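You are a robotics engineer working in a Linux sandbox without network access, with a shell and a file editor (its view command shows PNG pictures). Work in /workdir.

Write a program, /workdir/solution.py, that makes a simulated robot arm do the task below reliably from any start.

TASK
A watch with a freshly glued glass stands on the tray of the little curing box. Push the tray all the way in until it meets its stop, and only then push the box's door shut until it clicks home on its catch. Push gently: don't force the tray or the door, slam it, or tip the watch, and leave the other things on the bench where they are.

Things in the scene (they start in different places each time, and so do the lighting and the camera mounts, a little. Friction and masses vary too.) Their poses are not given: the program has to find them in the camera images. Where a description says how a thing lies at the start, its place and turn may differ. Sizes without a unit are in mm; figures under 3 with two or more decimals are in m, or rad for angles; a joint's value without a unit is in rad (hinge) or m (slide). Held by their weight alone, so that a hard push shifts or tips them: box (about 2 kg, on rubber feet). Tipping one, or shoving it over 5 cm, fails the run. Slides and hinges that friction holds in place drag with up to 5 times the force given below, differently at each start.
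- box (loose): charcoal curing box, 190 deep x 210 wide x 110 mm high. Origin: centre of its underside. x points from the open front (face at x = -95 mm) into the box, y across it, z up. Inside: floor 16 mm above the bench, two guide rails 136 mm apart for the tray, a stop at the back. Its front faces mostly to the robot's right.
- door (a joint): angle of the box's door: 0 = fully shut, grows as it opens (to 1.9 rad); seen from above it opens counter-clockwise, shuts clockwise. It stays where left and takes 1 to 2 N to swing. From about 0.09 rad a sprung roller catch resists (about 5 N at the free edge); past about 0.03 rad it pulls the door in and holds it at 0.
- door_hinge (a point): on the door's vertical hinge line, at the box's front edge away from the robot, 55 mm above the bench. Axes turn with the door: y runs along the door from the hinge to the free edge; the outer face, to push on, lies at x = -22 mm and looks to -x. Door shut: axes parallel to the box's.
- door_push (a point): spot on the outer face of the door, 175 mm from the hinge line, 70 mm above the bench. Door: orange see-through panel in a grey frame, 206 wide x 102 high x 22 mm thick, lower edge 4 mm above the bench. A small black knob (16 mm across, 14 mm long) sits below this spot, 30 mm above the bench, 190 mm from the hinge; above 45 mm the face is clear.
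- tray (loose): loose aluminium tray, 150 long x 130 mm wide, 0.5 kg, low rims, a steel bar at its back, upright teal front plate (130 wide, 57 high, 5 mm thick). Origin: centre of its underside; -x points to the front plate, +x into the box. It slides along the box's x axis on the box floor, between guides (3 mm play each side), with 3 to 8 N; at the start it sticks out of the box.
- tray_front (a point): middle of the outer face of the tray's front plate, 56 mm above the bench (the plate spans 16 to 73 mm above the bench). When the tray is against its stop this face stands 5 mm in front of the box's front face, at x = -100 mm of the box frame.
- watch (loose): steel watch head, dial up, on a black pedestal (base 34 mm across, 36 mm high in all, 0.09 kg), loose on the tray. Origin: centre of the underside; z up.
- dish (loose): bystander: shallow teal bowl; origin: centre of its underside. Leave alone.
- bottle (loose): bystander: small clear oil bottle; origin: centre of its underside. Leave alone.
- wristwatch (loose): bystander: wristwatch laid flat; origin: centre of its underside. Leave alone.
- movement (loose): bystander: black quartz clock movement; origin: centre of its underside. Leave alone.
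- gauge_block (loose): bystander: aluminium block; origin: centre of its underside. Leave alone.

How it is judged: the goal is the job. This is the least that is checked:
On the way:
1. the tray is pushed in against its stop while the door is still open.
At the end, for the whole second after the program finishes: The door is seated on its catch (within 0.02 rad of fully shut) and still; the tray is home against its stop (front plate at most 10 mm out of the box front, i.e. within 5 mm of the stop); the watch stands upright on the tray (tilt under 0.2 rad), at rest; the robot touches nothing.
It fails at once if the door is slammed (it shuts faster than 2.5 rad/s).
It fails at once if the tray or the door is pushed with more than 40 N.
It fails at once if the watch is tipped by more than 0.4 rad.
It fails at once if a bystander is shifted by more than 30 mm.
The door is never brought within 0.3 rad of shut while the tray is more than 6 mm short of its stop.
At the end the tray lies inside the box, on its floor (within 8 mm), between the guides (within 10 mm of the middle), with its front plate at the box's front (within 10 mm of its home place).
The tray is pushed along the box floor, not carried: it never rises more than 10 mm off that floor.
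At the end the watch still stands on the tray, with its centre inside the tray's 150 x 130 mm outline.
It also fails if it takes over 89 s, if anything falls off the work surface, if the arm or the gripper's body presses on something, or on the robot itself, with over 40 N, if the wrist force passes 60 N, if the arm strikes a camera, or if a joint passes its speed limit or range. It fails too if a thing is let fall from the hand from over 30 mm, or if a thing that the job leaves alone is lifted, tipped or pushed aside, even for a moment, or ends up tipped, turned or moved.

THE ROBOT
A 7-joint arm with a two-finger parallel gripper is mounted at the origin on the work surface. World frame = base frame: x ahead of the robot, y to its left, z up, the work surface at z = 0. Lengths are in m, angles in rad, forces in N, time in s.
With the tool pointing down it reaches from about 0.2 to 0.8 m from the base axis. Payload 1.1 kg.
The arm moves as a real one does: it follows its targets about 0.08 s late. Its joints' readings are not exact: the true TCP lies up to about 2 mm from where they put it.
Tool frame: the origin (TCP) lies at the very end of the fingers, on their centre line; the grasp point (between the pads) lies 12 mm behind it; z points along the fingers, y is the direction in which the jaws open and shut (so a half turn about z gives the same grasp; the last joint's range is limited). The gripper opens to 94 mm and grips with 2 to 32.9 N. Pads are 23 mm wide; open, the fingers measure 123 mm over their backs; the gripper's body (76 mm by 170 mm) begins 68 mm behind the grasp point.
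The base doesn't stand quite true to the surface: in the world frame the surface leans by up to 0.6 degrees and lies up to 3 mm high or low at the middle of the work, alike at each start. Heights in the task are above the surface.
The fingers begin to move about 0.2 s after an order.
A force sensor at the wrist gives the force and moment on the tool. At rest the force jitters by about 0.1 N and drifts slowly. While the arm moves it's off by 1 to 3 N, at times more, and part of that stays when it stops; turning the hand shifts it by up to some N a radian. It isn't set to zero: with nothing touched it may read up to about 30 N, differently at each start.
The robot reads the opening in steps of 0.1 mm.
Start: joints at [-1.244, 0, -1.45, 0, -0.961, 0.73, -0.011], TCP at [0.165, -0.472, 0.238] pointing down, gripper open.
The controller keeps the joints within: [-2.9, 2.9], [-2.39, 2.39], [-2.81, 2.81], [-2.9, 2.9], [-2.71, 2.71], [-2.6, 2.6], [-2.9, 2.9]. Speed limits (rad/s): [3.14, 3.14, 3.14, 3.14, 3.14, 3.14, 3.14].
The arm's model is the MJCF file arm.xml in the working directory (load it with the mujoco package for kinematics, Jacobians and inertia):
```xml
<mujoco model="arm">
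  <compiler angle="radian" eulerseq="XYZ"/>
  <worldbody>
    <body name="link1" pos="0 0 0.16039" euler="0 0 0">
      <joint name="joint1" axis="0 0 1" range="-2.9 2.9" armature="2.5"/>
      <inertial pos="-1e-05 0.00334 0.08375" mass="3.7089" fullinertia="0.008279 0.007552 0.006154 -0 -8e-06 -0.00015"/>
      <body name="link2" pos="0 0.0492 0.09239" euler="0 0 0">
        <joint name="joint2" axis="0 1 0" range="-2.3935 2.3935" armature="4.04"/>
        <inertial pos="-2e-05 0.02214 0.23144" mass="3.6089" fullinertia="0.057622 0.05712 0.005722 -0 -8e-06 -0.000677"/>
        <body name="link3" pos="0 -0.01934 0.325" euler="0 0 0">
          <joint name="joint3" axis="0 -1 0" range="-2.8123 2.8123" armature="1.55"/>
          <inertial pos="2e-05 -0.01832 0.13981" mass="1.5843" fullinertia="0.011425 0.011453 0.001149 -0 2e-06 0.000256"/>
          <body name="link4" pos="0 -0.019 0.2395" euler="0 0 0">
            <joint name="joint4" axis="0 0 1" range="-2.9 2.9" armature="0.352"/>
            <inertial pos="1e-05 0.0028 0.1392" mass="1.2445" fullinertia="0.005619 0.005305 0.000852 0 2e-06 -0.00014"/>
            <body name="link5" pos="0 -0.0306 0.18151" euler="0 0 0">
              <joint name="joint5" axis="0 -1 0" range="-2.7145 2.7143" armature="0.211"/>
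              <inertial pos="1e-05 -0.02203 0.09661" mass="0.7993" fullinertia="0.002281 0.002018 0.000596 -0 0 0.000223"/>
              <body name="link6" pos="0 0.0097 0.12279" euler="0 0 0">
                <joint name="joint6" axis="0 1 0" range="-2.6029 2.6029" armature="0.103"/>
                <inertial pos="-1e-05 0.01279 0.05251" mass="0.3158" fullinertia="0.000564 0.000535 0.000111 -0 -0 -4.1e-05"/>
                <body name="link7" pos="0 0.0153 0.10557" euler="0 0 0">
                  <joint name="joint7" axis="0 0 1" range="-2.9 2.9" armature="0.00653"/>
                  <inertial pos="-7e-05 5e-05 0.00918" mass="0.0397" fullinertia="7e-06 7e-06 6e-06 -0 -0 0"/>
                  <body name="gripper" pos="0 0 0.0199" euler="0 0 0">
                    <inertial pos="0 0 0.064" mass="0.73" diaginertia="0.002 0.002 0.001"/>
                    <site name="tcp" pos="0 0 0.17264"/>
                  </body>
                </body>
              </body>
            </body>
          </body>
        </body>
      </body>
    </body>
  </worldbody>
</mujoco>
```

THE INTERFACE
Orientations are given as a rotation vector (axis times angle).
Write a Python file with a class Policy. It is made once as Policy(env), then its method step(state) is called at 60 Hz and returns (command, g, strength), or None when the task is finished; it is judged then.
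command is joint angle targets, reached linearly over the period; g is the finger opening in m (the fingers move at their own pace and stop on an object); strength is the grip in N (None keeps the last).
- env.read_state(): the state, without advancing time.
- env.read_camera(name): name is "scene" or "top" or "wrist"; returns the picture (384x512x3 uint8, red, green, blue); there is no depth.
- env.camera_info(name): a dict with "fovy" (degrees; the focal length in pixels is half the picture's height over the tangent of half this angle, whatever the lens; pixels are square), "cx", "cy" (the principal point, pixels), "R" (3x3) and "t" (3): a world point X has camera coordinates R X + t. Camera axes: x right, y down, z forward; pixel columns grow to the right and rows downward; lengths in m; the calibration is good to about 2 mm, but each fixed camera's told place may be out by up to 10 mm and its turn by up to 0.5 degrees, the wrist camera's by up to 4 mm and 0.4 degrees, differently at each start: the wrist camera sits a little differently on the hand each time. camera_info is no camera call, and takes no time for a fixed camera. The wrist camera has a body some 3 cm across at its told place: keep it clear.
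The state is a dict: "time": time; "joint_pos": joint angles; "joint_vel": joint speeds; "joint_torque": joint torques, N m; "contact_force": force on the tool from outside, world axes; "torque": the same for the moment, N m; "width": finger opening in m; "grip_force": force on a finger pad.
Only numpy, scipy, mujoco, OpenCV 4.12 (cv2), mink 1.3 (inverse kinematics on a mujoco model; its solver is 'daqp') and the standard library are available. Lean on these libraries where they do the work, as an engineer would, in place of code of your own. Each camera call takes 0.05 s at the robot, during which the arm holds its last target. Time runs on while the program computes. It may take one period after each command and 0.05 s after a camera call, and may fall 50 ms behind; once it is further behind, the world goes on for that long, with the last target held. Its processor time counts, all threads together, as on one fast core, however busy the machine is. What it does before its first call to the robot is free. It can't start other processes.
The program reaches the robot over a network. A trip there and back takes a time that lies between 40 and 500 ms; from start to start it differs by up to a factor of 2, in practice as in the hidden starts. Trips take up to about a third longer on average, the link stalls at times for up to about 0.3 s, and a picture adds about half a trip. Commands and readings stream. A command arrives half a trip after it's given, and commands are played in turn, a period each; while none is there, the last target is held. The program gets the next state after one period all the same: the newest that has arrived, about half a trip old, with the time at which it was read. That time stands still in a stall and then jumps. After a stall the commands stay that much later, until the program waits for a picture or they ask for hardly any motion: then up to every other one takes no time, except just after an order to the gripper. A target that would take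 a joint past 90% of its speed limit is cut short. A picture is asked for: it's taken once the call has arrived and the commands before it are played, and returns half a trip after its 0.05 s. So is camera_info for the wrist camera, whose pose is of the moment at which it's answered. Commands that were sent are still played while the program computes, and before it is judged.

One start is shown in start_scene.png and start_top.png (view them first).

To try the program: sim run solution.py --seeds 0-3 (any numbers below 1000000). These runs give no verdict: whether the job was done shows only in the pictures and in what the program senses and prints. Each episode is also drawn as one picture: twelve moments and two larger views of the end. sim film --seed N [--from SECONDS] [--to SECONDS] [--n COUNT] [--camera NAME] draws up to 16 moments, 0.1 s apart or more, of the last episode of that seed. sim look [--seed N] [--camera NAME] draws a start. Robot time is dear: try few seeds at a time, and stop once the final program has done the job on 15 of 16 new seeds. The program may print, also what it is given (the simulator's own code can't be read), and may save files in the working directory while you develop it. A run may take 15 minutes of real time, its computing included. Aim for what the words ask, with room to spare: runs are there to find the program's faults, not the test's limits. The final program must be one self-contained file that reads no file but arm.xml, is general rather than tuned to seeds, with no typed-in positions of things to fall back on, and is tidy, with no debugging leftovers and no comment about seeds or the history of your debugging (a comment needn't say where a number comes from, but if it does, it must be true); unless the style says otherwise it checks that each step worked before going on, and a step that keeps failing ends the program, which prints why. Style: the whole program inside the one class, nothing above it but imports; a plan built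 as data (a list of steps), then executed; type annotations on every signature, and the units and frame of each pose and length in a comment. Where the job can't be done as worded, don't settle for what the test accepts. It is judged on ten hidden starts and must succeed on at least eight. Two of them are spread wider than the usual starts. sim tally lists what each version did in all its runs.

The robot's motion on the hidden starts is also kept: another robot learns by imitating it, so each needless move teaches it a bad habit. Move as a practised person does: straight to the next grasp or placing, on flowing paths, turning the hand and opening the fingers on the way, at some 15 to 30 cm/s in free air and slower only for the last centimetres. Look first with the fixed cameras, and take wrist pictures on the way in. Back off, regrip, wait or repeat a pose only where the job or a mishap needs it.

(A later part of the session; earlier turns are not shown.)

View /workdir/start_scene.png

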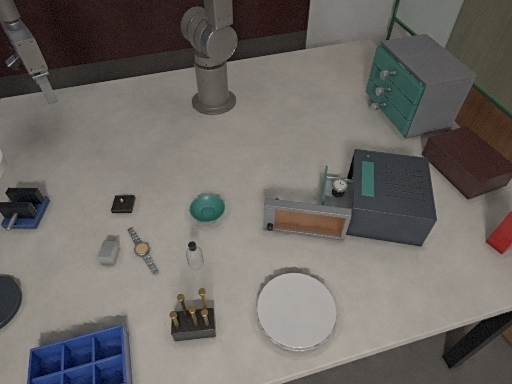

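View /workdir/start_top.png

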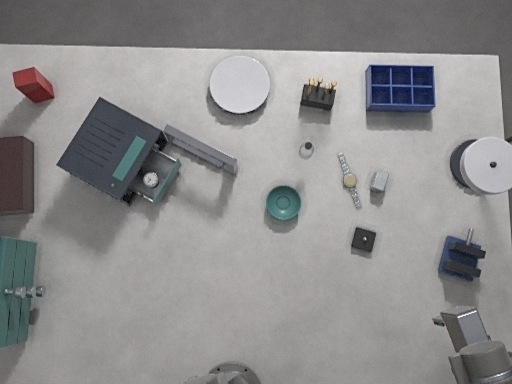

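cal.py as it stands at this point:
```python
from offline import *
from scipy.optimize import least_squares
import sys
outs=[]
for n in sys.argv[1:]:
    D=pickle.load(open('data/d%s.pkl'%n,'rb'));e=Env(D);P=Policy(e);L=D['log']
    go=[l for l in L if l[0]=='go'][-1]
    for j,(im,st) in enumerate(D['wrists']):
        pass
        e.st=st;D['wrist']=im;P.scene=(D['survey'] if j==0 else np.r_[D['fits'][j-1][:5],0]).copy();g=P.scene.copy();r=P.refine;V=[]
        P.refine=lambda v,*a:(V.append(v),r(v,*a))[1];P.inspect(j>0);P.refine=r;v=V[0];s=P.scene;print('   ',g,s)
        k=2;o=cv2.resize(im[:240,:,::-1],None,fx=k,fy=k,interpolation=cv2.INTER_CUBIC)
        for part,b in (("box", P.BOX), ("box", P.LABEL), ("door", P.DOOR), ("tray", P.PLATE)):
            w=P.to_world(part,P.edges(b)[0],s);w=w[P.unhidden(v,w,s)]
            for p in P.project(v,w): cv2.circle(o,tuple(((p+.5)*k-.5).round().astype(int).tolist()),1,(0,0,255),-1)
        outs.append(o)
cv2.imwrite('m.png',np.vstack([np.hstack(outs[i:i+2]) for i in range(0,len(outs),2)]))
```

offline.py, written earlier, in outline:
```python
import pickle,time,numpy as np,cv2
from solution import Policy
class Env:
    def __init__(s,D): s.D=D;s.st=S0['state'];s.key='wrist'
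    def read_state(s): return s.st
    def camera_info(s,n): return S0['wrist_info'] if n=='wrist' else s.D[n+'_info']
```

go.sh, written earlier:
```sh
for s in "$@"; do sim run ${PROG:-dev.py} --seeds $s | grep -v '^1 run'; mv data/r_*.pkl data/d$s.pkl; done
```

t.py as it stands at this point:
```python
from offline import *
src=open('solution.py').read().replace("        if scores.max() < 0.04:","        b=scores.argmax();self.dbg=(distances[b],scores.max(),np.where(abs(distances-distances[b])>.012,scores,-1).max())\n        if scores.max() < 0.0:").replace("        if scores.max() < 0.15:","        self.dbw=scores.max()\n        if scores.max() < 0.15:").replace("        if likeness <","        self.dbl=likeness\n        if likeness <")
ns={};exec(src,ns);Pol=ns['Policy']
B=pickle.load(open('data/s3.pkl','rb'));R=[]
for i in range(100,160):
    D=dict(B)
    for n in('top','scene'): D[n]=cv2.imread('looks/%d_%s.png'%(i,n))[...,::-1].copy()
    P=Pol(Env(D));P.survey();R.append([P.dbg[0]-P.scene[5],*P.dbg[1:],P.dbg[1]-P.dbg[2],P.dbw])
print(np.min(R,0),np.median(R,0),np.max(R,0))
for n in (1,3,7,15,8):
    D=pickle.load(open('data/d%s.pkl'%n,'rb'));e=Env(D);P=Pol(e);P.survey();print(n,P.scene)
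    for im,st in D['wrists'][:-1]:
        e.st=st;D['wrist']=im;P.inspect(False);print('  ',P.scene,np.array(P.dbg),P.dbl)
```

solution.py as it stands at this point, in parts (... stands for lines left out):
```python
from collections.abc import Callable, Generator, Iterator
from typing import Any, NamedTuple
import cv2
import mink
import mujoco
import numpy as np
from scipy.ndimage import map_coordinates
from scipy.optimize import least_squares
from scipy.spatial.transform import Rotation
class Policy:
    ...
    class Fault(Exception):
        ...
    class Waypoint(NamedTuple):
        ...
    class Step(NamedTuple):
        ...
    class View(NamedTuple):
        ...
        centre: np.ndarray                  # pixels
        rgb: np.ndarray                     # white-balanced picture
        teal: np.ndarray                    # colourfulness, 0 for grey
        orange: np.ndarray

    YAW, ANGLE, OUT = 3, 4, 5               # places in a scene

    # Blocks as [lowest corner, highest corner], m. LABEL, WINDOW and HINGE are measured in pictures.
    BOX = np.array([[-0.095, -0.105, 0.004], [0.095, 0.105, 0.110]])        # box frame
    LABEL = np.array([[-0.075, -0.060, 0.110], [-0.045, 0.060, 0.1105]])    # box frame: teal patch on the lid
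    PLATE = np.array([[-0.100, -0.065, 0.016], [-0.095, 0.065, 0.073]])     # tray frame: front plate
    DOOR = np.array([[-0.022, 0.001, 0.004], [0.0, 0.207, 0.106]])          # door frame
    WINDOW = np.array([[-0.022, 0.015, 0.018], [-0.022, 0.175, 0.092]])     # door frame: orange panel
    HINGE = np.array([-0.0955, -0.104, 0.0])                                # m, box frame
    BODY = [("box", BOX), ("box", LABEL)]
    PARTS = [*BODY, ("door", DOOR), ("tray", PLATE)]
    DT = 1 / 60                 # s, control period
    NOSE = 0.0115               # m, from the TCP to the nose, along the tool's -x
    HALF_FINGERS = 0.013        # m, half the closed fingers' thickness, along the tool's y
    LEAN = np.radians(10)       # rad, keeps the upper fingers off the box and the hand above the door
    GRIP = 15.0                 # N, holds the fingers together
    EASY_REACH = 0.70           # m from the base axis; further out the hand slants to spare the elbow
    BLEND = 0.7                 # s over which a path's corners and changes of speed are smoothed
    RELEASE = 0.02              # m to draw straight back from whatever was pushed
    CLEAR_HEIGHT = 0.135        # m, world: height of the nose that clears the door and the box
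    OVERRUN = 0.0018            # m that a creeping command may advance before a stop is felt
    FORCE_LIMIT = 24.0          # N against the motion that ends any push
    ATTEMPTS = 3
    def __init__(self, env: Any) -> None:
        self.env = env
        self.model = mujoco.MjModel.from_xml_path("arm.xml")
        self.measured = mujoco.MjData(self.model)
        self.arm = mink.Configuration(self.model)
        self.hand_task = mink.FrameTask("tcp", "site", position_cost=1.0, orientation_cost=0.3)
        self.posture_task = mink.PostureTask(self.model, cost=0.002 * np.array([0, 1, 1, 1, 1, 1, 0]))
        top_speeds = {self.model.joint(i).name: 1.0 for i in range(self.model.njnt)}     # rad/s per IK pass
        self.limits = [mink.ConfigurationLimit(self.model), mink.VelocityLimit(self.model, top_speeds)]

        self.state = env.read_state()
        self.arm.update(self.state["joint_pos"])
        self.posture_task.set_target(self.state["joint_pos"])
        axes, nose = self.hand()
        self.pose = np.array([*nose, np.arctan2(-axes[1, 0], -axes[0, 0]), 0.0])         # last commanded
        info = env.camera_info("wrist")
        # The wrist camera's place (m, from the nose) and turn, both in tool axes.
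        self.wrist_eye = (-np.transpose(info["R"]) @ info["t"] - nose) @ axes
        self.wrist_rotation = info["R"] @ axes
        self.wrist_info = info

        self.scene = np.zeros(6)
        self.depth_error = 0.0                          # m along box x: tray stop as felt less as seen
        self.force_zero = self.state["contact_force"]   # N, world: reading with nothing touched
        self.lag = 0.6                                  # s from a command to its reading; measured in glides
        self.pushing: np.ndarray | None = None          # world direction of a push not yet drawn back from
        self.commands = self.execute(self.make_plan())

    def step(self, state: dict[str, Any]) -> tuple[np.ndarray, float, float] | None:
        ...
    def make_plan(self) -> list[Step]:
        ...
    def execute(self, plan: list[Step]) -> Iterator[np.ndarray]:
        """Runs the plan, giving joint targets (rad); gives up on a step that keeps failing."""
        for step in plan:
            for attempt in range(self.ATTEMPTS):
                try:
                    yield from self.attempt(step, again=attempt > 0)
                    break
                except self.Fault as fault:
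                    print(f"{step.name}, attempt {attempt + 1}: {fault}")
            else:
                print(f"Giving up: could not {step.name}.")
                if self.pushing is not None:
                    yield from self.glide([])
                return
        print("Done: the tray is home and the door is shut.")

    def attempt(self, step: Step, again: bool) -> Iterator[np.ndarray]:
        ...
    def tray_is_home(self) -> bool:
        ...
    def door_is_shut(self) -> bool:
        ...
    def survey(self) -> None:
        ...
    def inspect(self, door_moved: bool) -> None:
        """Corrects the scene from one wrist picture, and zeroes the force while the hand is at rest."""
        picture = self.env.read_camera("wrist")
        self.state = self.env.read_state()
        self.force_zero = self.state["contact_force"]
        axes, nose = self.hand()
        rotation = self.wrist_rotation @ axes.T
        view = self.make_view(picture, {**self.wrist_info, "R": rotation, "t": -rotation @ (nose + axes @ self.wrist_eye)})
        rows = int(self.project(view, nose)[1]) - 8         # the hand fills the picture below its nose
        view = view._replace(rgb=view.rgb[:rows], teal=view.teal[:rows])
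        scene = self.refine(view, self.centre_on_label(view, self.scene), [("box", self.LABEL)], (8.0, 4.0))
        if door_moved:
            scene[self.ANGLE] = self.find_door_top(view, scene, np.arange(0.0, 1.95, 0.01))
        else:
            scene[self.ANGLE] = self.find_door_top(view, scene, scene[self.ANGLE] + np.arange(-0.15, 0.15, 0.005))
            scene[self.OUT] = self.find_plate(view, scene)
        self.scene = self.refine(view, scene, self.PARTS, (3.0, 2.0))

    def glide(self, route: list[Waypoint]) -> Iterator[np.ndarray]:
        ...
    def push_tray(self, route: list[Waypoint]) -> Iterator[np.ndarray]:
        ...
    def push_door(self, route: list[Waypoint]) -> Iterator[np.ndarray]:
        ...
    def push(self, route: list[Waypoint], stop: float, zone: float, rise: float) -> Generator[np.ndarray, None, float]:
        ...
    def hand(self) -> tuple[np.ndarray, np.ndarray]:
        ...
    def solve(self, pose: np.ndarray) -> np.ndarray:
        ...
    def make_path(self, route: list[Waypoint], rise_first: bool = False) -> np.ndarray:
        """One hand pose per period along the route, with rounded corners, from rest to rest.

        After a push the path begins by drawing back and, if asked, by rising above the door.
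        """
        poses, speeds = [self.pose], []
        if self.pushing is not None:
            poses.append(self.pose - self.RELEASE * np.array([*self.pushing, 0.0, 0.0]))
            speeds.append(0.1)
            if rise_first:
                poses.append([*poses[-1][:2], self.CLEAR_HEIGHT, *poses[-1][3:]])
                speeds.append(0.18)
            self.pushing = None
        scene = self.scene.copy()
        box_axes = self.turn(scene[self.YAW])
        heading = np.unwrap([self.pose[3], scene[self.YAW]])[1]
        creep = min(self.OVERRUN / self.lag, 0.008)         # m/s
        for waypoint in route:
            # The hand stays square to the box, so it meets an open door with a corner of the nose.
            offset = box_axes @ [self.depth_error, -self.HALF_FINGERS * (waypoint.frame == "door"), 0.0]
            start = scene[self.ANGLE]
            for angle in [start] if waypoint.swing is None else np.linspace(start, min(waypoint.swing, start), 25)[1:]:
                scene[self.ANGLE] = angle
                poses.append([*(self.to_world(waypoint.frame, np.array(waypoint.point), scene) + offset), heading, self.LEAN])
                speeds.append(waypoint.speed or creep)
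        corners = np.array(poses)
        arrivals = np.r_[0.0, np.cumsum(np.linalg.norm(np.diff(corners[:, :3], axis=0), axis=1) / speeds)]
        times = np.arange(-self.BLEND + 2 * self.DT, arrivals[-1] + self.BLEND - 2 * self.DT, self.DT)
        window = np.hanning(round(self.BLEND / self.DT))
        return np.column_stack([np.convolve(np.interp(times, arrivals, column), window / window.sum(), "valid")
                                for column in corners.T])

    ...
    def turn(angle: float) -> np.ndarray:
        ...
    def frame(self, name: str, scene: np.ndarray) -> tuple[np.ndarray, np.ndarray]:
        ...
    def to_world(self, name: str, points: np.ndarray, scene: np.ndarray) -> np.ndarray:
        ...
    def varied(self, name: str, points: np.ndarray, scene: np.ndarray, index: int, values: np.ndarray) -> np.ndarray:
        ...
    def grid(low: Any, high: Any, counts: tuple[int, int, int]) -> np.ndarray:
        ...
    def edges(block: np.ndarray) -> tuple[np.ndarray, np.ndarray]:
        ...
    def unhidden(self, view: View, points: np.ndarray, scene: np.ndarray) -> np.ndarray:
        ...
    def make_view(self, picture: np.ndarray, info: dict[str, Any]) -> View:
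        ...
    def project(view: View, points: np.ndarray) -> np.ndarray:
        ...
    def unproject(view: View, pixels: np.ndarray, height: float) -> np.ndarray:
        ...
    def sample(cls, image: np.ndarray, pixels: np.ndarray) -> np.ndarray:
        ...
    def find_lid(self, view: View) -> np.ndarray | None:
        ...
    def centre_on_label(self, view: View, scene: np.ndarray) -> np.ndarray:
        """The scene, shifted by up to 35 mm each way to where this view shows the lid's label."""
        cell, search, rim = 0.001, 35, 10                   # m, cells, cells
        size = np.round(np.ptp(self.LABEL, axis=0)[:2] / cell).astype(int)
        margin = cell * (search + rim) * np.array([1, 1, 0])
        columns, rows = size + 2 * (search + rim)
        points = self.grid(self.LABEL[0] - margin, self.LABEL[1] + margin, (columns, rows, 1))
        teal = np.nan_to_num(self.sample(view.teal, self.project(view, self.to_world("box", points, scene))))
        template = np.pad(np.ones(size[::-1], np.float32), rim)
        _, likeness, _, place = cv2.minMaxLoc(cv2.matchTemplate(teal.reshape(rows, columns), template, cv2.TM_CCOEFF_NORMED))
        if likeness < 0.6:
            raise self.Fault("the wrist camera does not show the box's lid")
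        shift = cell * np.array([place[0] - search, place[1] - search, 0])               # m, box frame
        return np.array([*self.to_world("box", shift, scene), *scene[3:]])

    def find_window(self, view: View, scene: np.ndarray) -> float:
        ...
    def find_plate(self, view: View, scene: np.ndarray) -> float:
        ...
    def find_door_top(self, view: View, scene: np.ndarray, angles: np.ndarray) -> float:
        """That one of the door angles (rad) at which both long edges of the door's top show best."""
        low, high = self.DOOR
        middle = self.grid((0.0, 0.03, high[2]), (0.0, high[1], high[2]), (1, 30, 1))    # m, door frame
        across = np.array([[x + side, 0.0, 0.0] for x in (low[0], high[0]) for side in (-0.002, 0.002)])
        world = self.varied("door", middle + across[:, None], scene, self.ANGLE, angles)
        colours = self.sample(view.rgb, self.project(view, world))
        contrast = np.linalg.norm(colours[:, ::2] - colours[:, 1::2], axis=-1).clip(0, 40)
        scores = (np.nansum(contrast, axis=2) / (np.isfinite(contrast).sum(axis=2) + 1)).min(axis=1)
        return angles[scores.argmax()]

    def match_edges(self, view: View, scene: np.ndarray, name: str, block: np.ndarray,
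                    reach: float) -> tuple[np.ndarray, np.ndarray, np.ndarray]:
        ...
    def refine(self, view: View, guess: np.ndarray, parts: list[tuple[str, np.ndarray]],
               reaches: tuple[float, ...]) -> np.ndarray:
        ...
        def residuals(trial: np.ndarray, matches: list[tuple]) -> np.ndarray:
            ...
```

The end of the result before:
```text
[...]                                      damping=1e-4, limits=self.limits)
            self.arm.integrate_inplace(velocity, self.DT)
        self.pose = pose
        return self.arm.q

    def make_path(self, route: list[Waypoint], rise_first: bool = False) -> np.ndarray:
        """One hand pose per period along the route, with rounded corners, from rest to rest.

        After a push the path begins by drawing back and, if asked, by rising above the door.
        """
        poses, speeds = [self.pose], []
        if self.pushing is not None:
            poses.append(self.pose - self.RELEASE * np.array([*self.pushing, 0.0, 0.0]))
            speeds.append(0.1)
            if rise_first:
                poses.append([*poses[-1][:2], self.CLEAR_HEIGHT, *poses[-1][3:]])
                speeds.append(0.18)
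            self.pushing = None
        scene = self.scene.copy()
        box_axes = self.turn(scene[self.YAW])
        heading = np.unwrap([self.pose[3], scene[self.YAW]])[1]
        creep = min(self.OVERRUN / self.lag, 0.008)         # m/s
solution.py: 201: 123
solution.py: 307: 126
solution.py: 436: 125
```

```bash
cd /workdir; python - <<'E'
s=open('solution.py').read()
def rep(a,b):
    global s
    assert s.count(a)==1,a
    s=s.replace(a,b)
rep("are measured in pictures","are estimated from pictures")
rep("""        view = self.make_view(picture, {**self.wrist_info, "R": rotation, "t": -rotation @ (nose + axes @ self.wrist_eye)})
""","""        eye = nose + axes @ self.wrist_eye                  # m, world
        view = self.make_view(picture, {**self.wrist_info, "R": rotation, "t": -rotation @ eye})
""")
rep("""                poses.append([*(self.to_world(waypoint.frame, np.array(waypoint.point), scene) + offset), heading, self.LEAN])
""","""                nose = self.to_world(waypoint.frame, np.array(waypoint.point), scene) + offset
                poses.append([*nose, heading, self.LEAN])
""")
rep("""        _, likeness, _, place = cv2.minMaxLoc(cv2.matchTemplate(teal.reshape(rows, columns), template, cv2.TM_CCOEFF_NORMED))
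""","""        response = cv2.matchTemplate(teal.reshape(rows, columns), template, cv2.TM_CCOEFF_NORMED)
        _, likeness, _, place = cv2.minMaxLoc(response)
""")
rep("""        print("Done: the tray is home and the door is shut.")
""","""        print(f"Done: the tray is home (stop felt {1000 * self.depth_error:+.1f} mm from where it was seen) "
              f"and the door is shut (seen at {self.scene[self.ANGLE]:+.3f} rad).")
""")
rep("# m along box x: tray stop as felt less as seen","# m along box x: how much deeper the stop is felt than seen")
rep("""            offset = box_axes @ [self.depth_error, -self.HALF_FINGERS * (waypoint.frame == "door"), 0.0]
""","""            sideways = -self.HALF_FINGERS if waypoint.frame == "door" else 0.0
            offset = box_axes @ [self.depth_error, sideways, 0.0]       # m, world
""")
open('solution.py','w').write(s)
E
awk 'length>120{print FNR}' solution.py; sim run solution.py --seeds 2000-2003
```

```text
seed 2000: ran (19.75 s, 0.17 s of it while the program computed)
  peaks (forces smoothed over 0.04 s; joint_speed as a share of its limit): {'wrist_N': 15.65, 'joint_speed': 0.23}
  printed:
    Done: the tray is home (stop felt +0.0 mm from where it was seen) and the door is shut (seen at -0.008 rad).
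seed 2001: ran (21.24 s, 0.3 s of it while the program computed)
  peaks (forces smoothed over 0.04 s; joint_speed as a share of its limit): {'wrist_N': 10.85, 'joint_speed': 0.21}
  printed:
    Done: the tray is home (stop felt +3.1 mm from where it was seen) and the door is shut (seen at -0.003 rad).
seed 2002: ran (19.28 s, 0.28 s of it while the program computed)
  peaks (forces smoothed over 0.04 s; joint_speed as a share of its limit): {'wrist_N': 14.36, 'joint_speed': 0.26}
  printed:
    Done: the tray is home (stop felt -1.5 mm from where it was seen) and the door is shut (seen at -0.006 rad).
seed 2003: ran (19.5 s, 0.33 s of it while the program computed)
  peaks (forces smoothed over 0.04 s; joint_speed as a share of its limit): {'wrist_N': 12.59, 'joint_speed': 0.22}
  printed:
    Done: the tray is home (stop felt +2.5 mm from where it was seen) and the door is shut (seen at -0.003 rad).
seed 2000 drawn, picture: /workdir/pics/film_28_2000.png
seed 2001 drawn, picture: /workdir/pics/film_28_2001.png
seed 2002 drawn, picture: /workdir/pics/film_28_2002.png
seed 2003 drawn, picture: /workdir/pics/film_28_2003.png
4 run
```

View /workdir/pics/film_28_2000.png

```bash
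cd /workdir; f=$(sim film --seed 2000 --from 5 --to 16 --n 16 --camera wrist | cut -d' ' -f2); cp $f m.png
```

View /workdir/m.png

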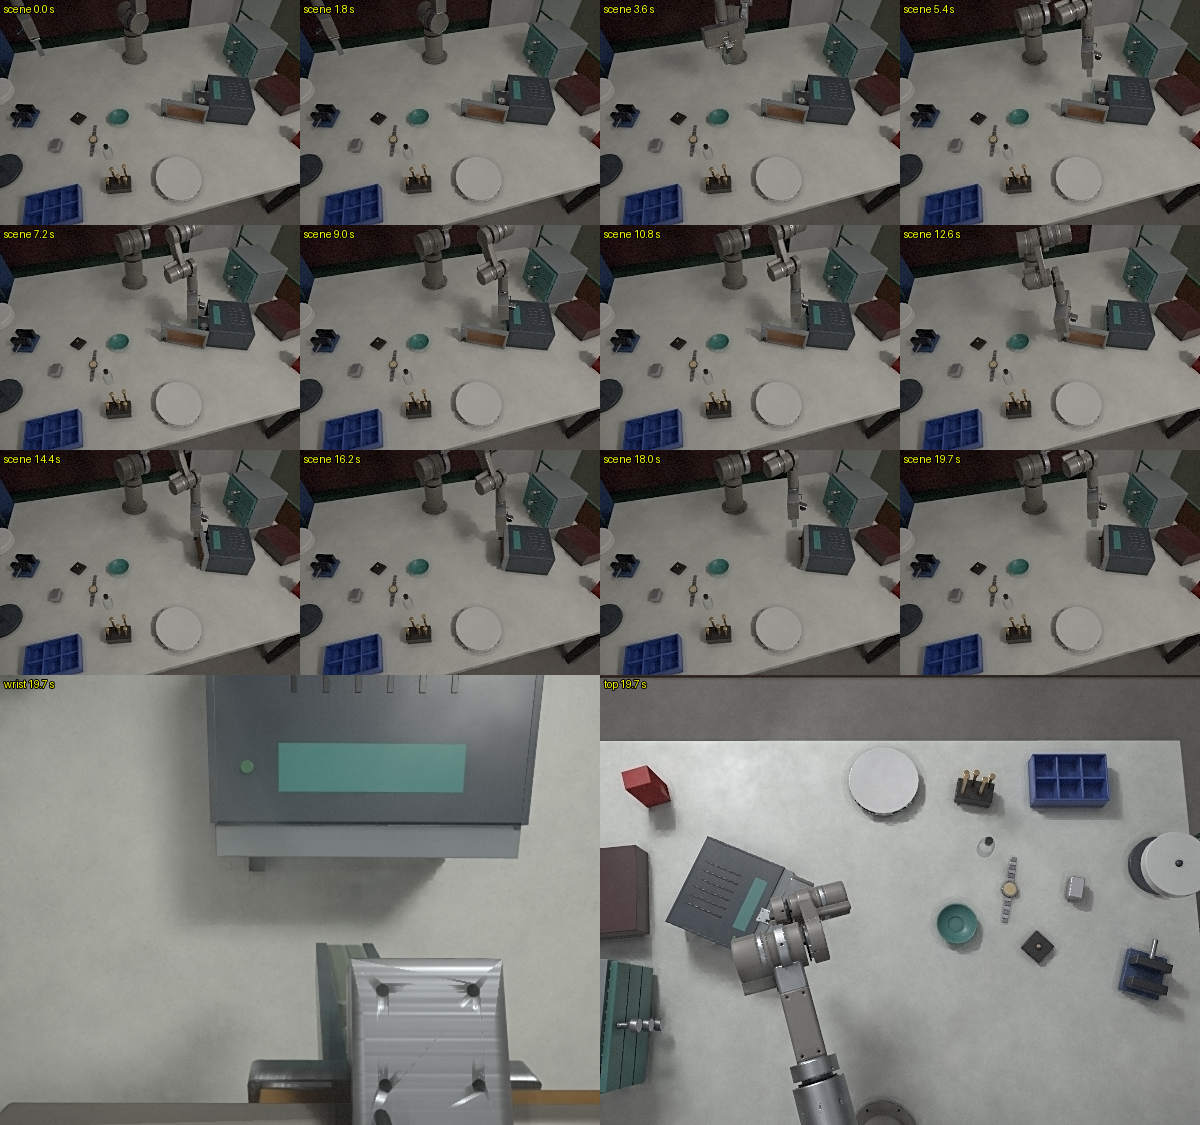

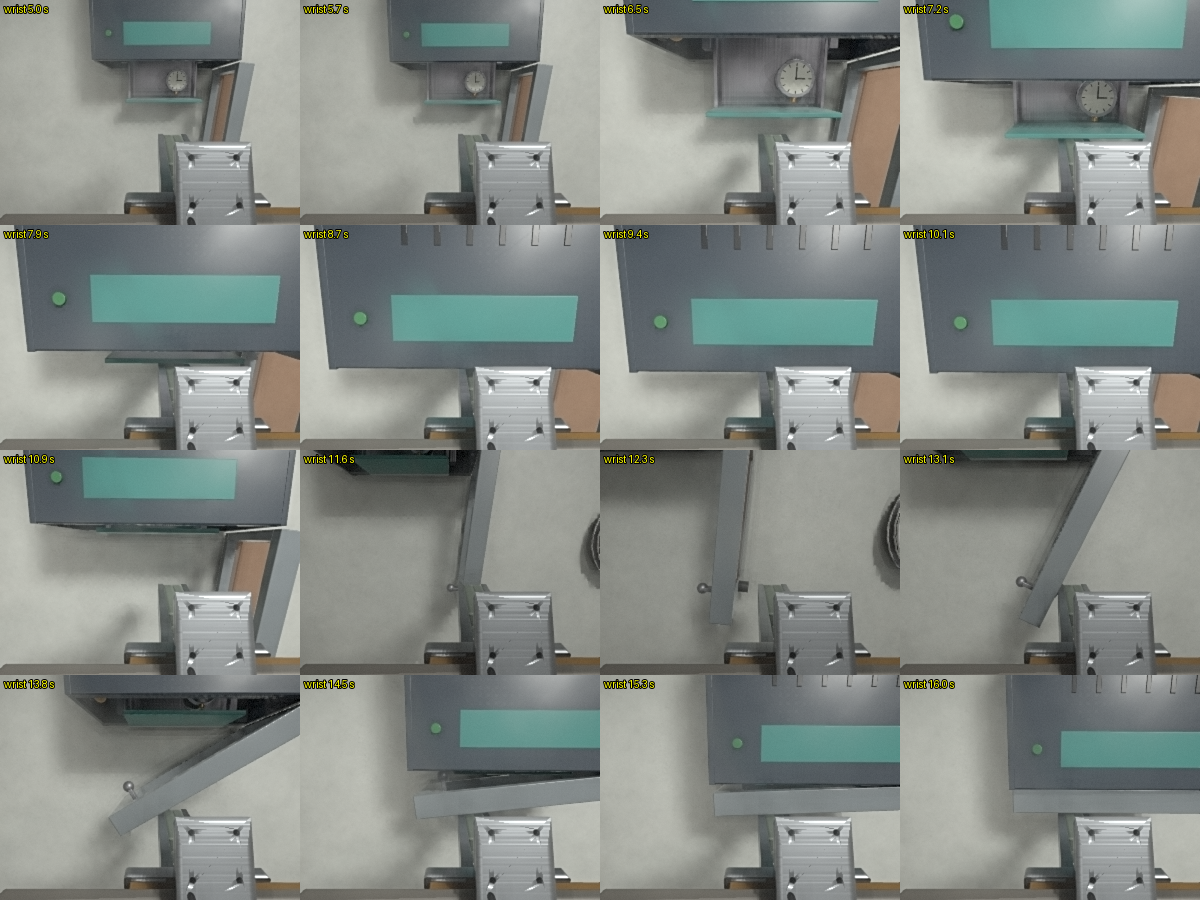

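```bash
cd /workdir; sim run solution.py --seeds 2004-2009 | grep -v drawn
```

```text
seed 2004: ran (21.27 s, 0.21 s of it while the program computed)
  peaks (forces smoothed over 0.04 s; joint_speed as a share of its limit): {'wrist_N': 12.83, 'joint_speed': 0.23}
  printed:
    Done: the tray is home (stop felt -0.8 mm from where it was seen) and the door is shut (seen at -0.005 rad).
seed 2005: ran (18.75 s, 0.23 s of it while the program computed)
  peaks (forces smoothed over 0.04 s; joint_speed as a share of its limit): {'wrist_N': 13.08, 'joint_speed': 0.21}
  printed:
    Done: the tray is home (stop felt -1.4 mm from where it was seen) and the door is shut (seen at -0.008 rad).
seed 2006: ran (19.85 s, 0.2 s of it while the program computed)
  peaks (forces smoothed over 0.04 s; joint_speed as a share of its limit): {'wrist_N': 13.69, 'joint_speed': 0.23}
  printed:
    Done: the tray is home (stop felt +1.8 mm from where it was seen) and the door is shut (seen at -0.004 rad).
seed 2007: ran (21.58 s, 0.31 s of it while the program computed)
  peaks (forces smoothed over 0.04 s; joint_speed as a share of its limit): {'wrist_N': 12.97, 'joint_speed': 0.22}
  printed:
    push the door shut, attempt 1: the door is seen 0.040 rad open, the tray 1 mm out
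    Done: the tray is home (stop felt +1.8 mm from where it was seen) and the door is shut (seen at -0.005 rad).
seed 2008: ran (19.22 s, 0.16 s of it while the program computed)
  peaks (forces smoothed over 0.04 s; joint_speed as a share of its limit): {'wrist_N': 15.94, 'joint_speed': 0.21}
  printed:
    Done: the tray is home (stop felt +3.5 mm from where it was seen) and the door is shut (seen at -0.004 rad).
seed 2009: ran (21.27 s, 0.17 s of it while the program computed)
  peaks (forces smoothed over 0.04 s; joint_speed as a share of its limit): {'wrist_N': 14.06, 'joint_speed': 0.22}
  printed:
    Done: the tray is home (stop felt +3.2 mm from where it was seen) and the door is shut (seen at -0.004 rad).
6 run
```

```bash
cd /workdir; bash go.sh 2007; python cal.py 2007 2007; python - <<'E'
import pickle,cv2,numpy as np
D=pickle.load(open('/workdir/data/d2007.pkl','rb'))
cv2.imwrite('/workdir/m.png',np.vstack([cv2.resize(w[0][60:230,130:500,::-1],None,fx=4,fy=4,interpolation=cv2.INTER_CUBIC) for w in D['wrists'][1:]]))
E
```

View /workdir/m.png

```text
seed 2007: ran (20.42 s, 0.18 s of it while the program computed)
  peaks (forces smoothed over 0.04 s; joint_speed as a share of its limit): {'wrist_N': 12.42, 'joint_speed': 0.22}
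  printed:
    survey [0.4468 0.2661 0.0012 1.2831 1.3213 0.0423]
    wrist  [0.4538 0.2647 0.0029 1.2798 1.3219 0.0421] lag 0.47 t 5.0
    tray stop err 2.1 mm F [-2.  -6.3  3.3] t 10.0
    door stop err 1.7 mm F [-0.2 -4.   1. ] t 16.9
    wrist  [ 0.4526  0.2647  0.0029  1.2833 -0.0036  0.    ] lag 0.47 t 18.9
    Done: the tray is home (stop felt +2.1 mm from where it was seen) and the door is shut (seen at -0.004 rad).
seed 2007 drawn, picture: /workdir/pics/film_35_2007.png
    [0.4468 0.2661 0.0012 1.2831 1.3213 0.0423] [0.4538 0.2647 0.0029 1.2798 1.3217 0.0421]
    [0.4538 0.2647 0.0029 1.2798 1.3219 0.    ] [ 0.4526  0.2647  0.003   1.2833 -0.0036  0.    ]
    [0.4468 0.2661 0.0012 1.2831 1.3213 0.0423] [0.4538 0.2647 0.0029 1.2798 1.3217 0.0421]
    [0.4538 0.2647 0.0029 1.2798 1.3219 0.    ] [ 0.4526  0.2647  0.003   1.2833 -0.0036  0.    ]
```

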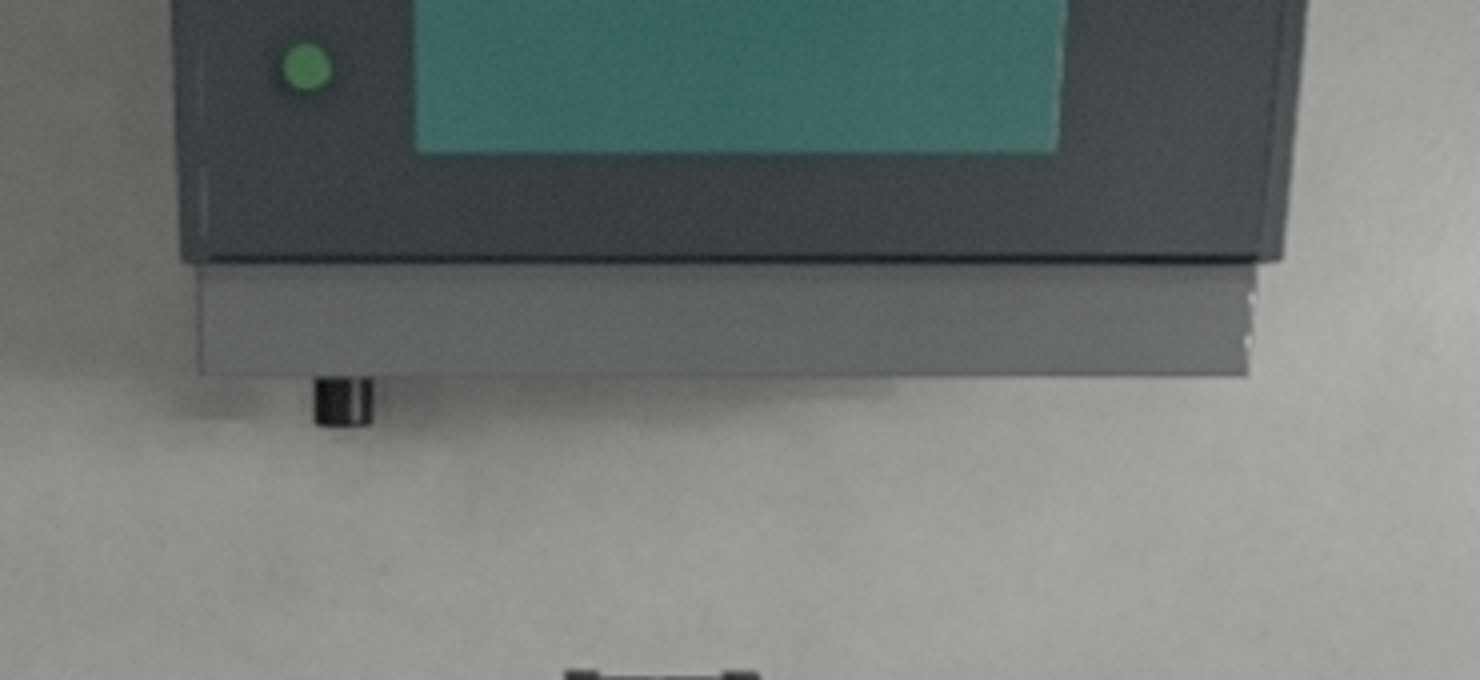

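```bash
cd /workdir; cat > t.py <<'E'
from offline import *
src=open('solution.py').read().replace("        scores = (np.nansum(contrast","        self.C=np.nansum(contrast, axis=2) / (np.isfinite(contrast).sum(axis=2) + 1);self.A=angles\n        scores = (np.nansum(contrast")
ns={};exec(src,ns);Pol=ns['Policy']
for n in (1,3,7,15,8,2007):
    D=pickle.load(open('data/d%s.pkl'%n,'rb'));e=Env(D);P=Pol(e);P.survey()
    for j,(im,st) in enumerate(D['wrists']):
        e.st=st;D['wrist']=im;
        moved=j>(1 if n==8 else 0)
        if moved: P.scene[5]=0
        P.inspect(moved);o=''
        for sc in (P.C.min(1),np.sqrt(P.C.prod(1)),P.C.mean(1)):
            b=sc.argmax();far=np.where(abs(P.A-P.scene[4])>.03,sc,0);o+=' | %.2f %4.1f vs %.2f %4.1f'%(P.A[b],sc[b],P.A[far.argmax()],far.max())
        print(n,'%.3f'%P.scene[4],o)
E
python t.py
```

```text
1 1.329  | 1.31 36.0 vs 1.30 28.1 | 1.31 36.2 vs 1.30 31.8 | 1.31 36.2 vs 1.30 32.0
1 -0.004  | 0.00 18.2 vs 0.03  8.7 | 0.00 26.4 vs 0.03 12.4 | 0.00 28.3 vs 0.03 13.1
3 1.237  | 1.22 36.7 vs 1.20 27.3 | 1.22 36.9 vs 1.20 29.9 | 1.22 36.9 vs 1.20 30.2
3 -0.006  | 0.00 32.6 vs 0.03 22.9 | 0.00 35.5 vs 0.03 25.0 | 0.00 35.7 vs 0.03 25.1
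7 1.334  | 1.30 35.0 vs 1.30 35.0 | 1.30 35.3 vs 1.30 35.3 | 1.30 35.3 vs 1.30 35.3
7 -0.007  | 0.00 33.3 vs 0.04 14.2 | 0.00 35.9 vs 0.03 17.1 | 0.00 36.0 vs 0.03 18.6
15 1.435  | 1.42 37.1 vs 1.40 27.4 | 1.42 37.1 vs 1.40 29.9 | 1.42 37.1 vs 1.40 30.0
15 -0.001  | 0.01 38.1 vs 0.03 14.4 | 0.01 38.3 vs 0.03 17.5 | 0.01 38.3 vs 0.03 17.9
8 1.544  | 1.53 36.9 vs 1.58 25.8 | 1.53 36.9 vs 1.58 27.9 | 1.53 36.9 vs 1.58 28.0
8 1.547  | 1.53 36.7 vs 1.51 25.2 | 1.53 36.7 vs 1.51 28.3 | 1.53 36.7 vs 1.51 29.1
8 0.624  | 0.61 36.4 vs 0.59 23.2 | 0.62 36.9 vs 0.59 27.5 | 0.62 36.9 vs 0.59 27.9
8 -0.005  | 0.00 26.6 vs 0.04 17.9 | 0.00 32.1 vs 0.04 20.1 | 0.00 32.7 vs 0.03 20.3
2007 1.322  | 1.30 36.0 vs 1.29 27.8 | 1.31 36.2 vs 1.29 31.6 | 1.31 36.2 vs 1.29 31.9
2007 -0.004  | 0.01 21.9 vs 0.03 21.6 | 0.01 29.0 vs 0.03 22.4 | 0.01 30.2 vs 0.03 22.4
```

```bash
cd /workdir; sed -i 's/(np.isfinite(contrast).sum(axis=2) + 1)).min(axis=1)/(np.isfinite(contrast).sum(axis=2) + 1)).prod(axis=1)/' solution.py; grep -n 'prod(axis' solution.py; python offline.py | head -16 | cut -c1-50; sim run solution.py --seeds 3000-3005 | grep -v drawn
```

```text
476:        scores = (np.nansum(contrast, axis=2) / (np.isfinite(contrast).sum(axis=2) + 1)).prod(axis=1)
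0 [0.5306 0.3323 0.0067 1.4708 1.3131 0.0481] [0. 
1 [0.5204 0.2969 0.011  0.8562 1.5332 0.0291] [0. 
2 [0.511  0.3811 0.0088 0.9105 1.4413 0.0365] [0. 
3 [0.4401 0.3498 0.0023 1.2319 1.2394 0.0497] [0. 
4 [0.5033 0.3617 0.0037 0.9006 1.4488 0.0537] [0. 
5 [0.6124 0.3442 0.0044 1.0332 1.2167 0.052 ] [0. 
6 [0.4973 0.3808 0.0034 1.0997 1.6062 0.0415] [0. 
7 [0.6068 0.2775 0.0035 0.9988 1.3316 0.0302] [0. 
8 [0.5203 0.3299 0.0005 1.3594 1.5622 0.052 ] [0. 
9 [0.5436 0.3146 0.007  1.3578 1.4823 0.0281] [0. 
10 [0.5974 0.2437 0.0039 0.9446 1.4165 0.0642] [0.
11 [0.6196 0.3009 0.0028 0.874  1.2629 0.0231] [0.
12 [0.5468 0.3634 0.0015 0.9615 1.3403 0.0577] [0.
13 [0.6108 0.3593 0.0087 1.0193 1.2301 0.0251] [0.
14 [0.4831 0.3761 0.0065 1.4146 1.465  0.0439] [0.
15 [0.5478 0.3436 0.0061 0.8789 1.4302 0.0623] [0.
seed 3000: ran (19.89 s, 0.23 s of it while the program computed)
  peaks (forces smoothed over 0.04 s; joint_speed as a share of its limit): {'wrist_N': 13.29, 'joint_speed': 0.22}
  printed:
    Done: the tray is home (stop felt -0.5 mm from where it was seen) and the door is shut (seen at -0.004 rad).
seed 3001: ran (17.78 s, 0.14 s of it while the program computed)
  peaks (forces smoothed over 0.04 s; joint_speed as a share of its limit): {'wrist_N': 11.89, 'joint_speed': 0.23}
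  printed:
    Done: the tray is home (stop felt +2.4 mm from where it was seen) and the door is shut (seen at -0.005 rad).
seed 3002: ran (18.42 s, 0.15 s of it while the program computed)
  peaks (forces smoothed over 0.04 s; joint_speed as a share of its limit): {'wrist_N': 13.99, 'joint_speed': 0.19}
  printed:
    Done: the tray is home (stop felt -0.0 mm from where it was seen) and the door is shut (seen at -0.005 rad).
seed 3003: stopped at 14.51 s: the force at the wrist passed 60 N (14.51 s, 0.1 s of it while the program computed)
  peaks (forces smoothed over 0.04 s; joint_speed as a share of its limit): {'wrist_N': 60.12, 'joint_speed': 0.25}
seed 3004: ran (18.67 s, 0.14 s of it while the program computed)
  peaks (forces smoothed over 0.04 s; joint_speed as a share of its limit): {'wrist_N': 11.68, 'joint_speed': 0.22}
  printed:
    Done: the tray is home (stop felt +0.0 mm from where it was seen) and the door is shut (seen at -0.005 rad).
seed 3005: ran (18.28 s, 0.31 s of it while the program computed)
  peaks (forces smoothed over 0.04 s; joint_speed as a share of its limit): {'wrist_N': 13.27, 'joint_speed': 0.2}
  printed:
    Done: the tray is home (stop felt +1.2 mm from where it was seen) and the door is shut (seen at -0.004 rad).
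6 run
```

```bash
cd /workdir; f=$(sim film --seed 3003 --from 11.5 --to 14.5 --n 16 --camera wrist | cut -d' ' -f2); cp $f m.png; cp $(ls -t pics/film_*_3003.png | head -1) m2.png
```

View /workdir/m.png

View /workdir/m2.png

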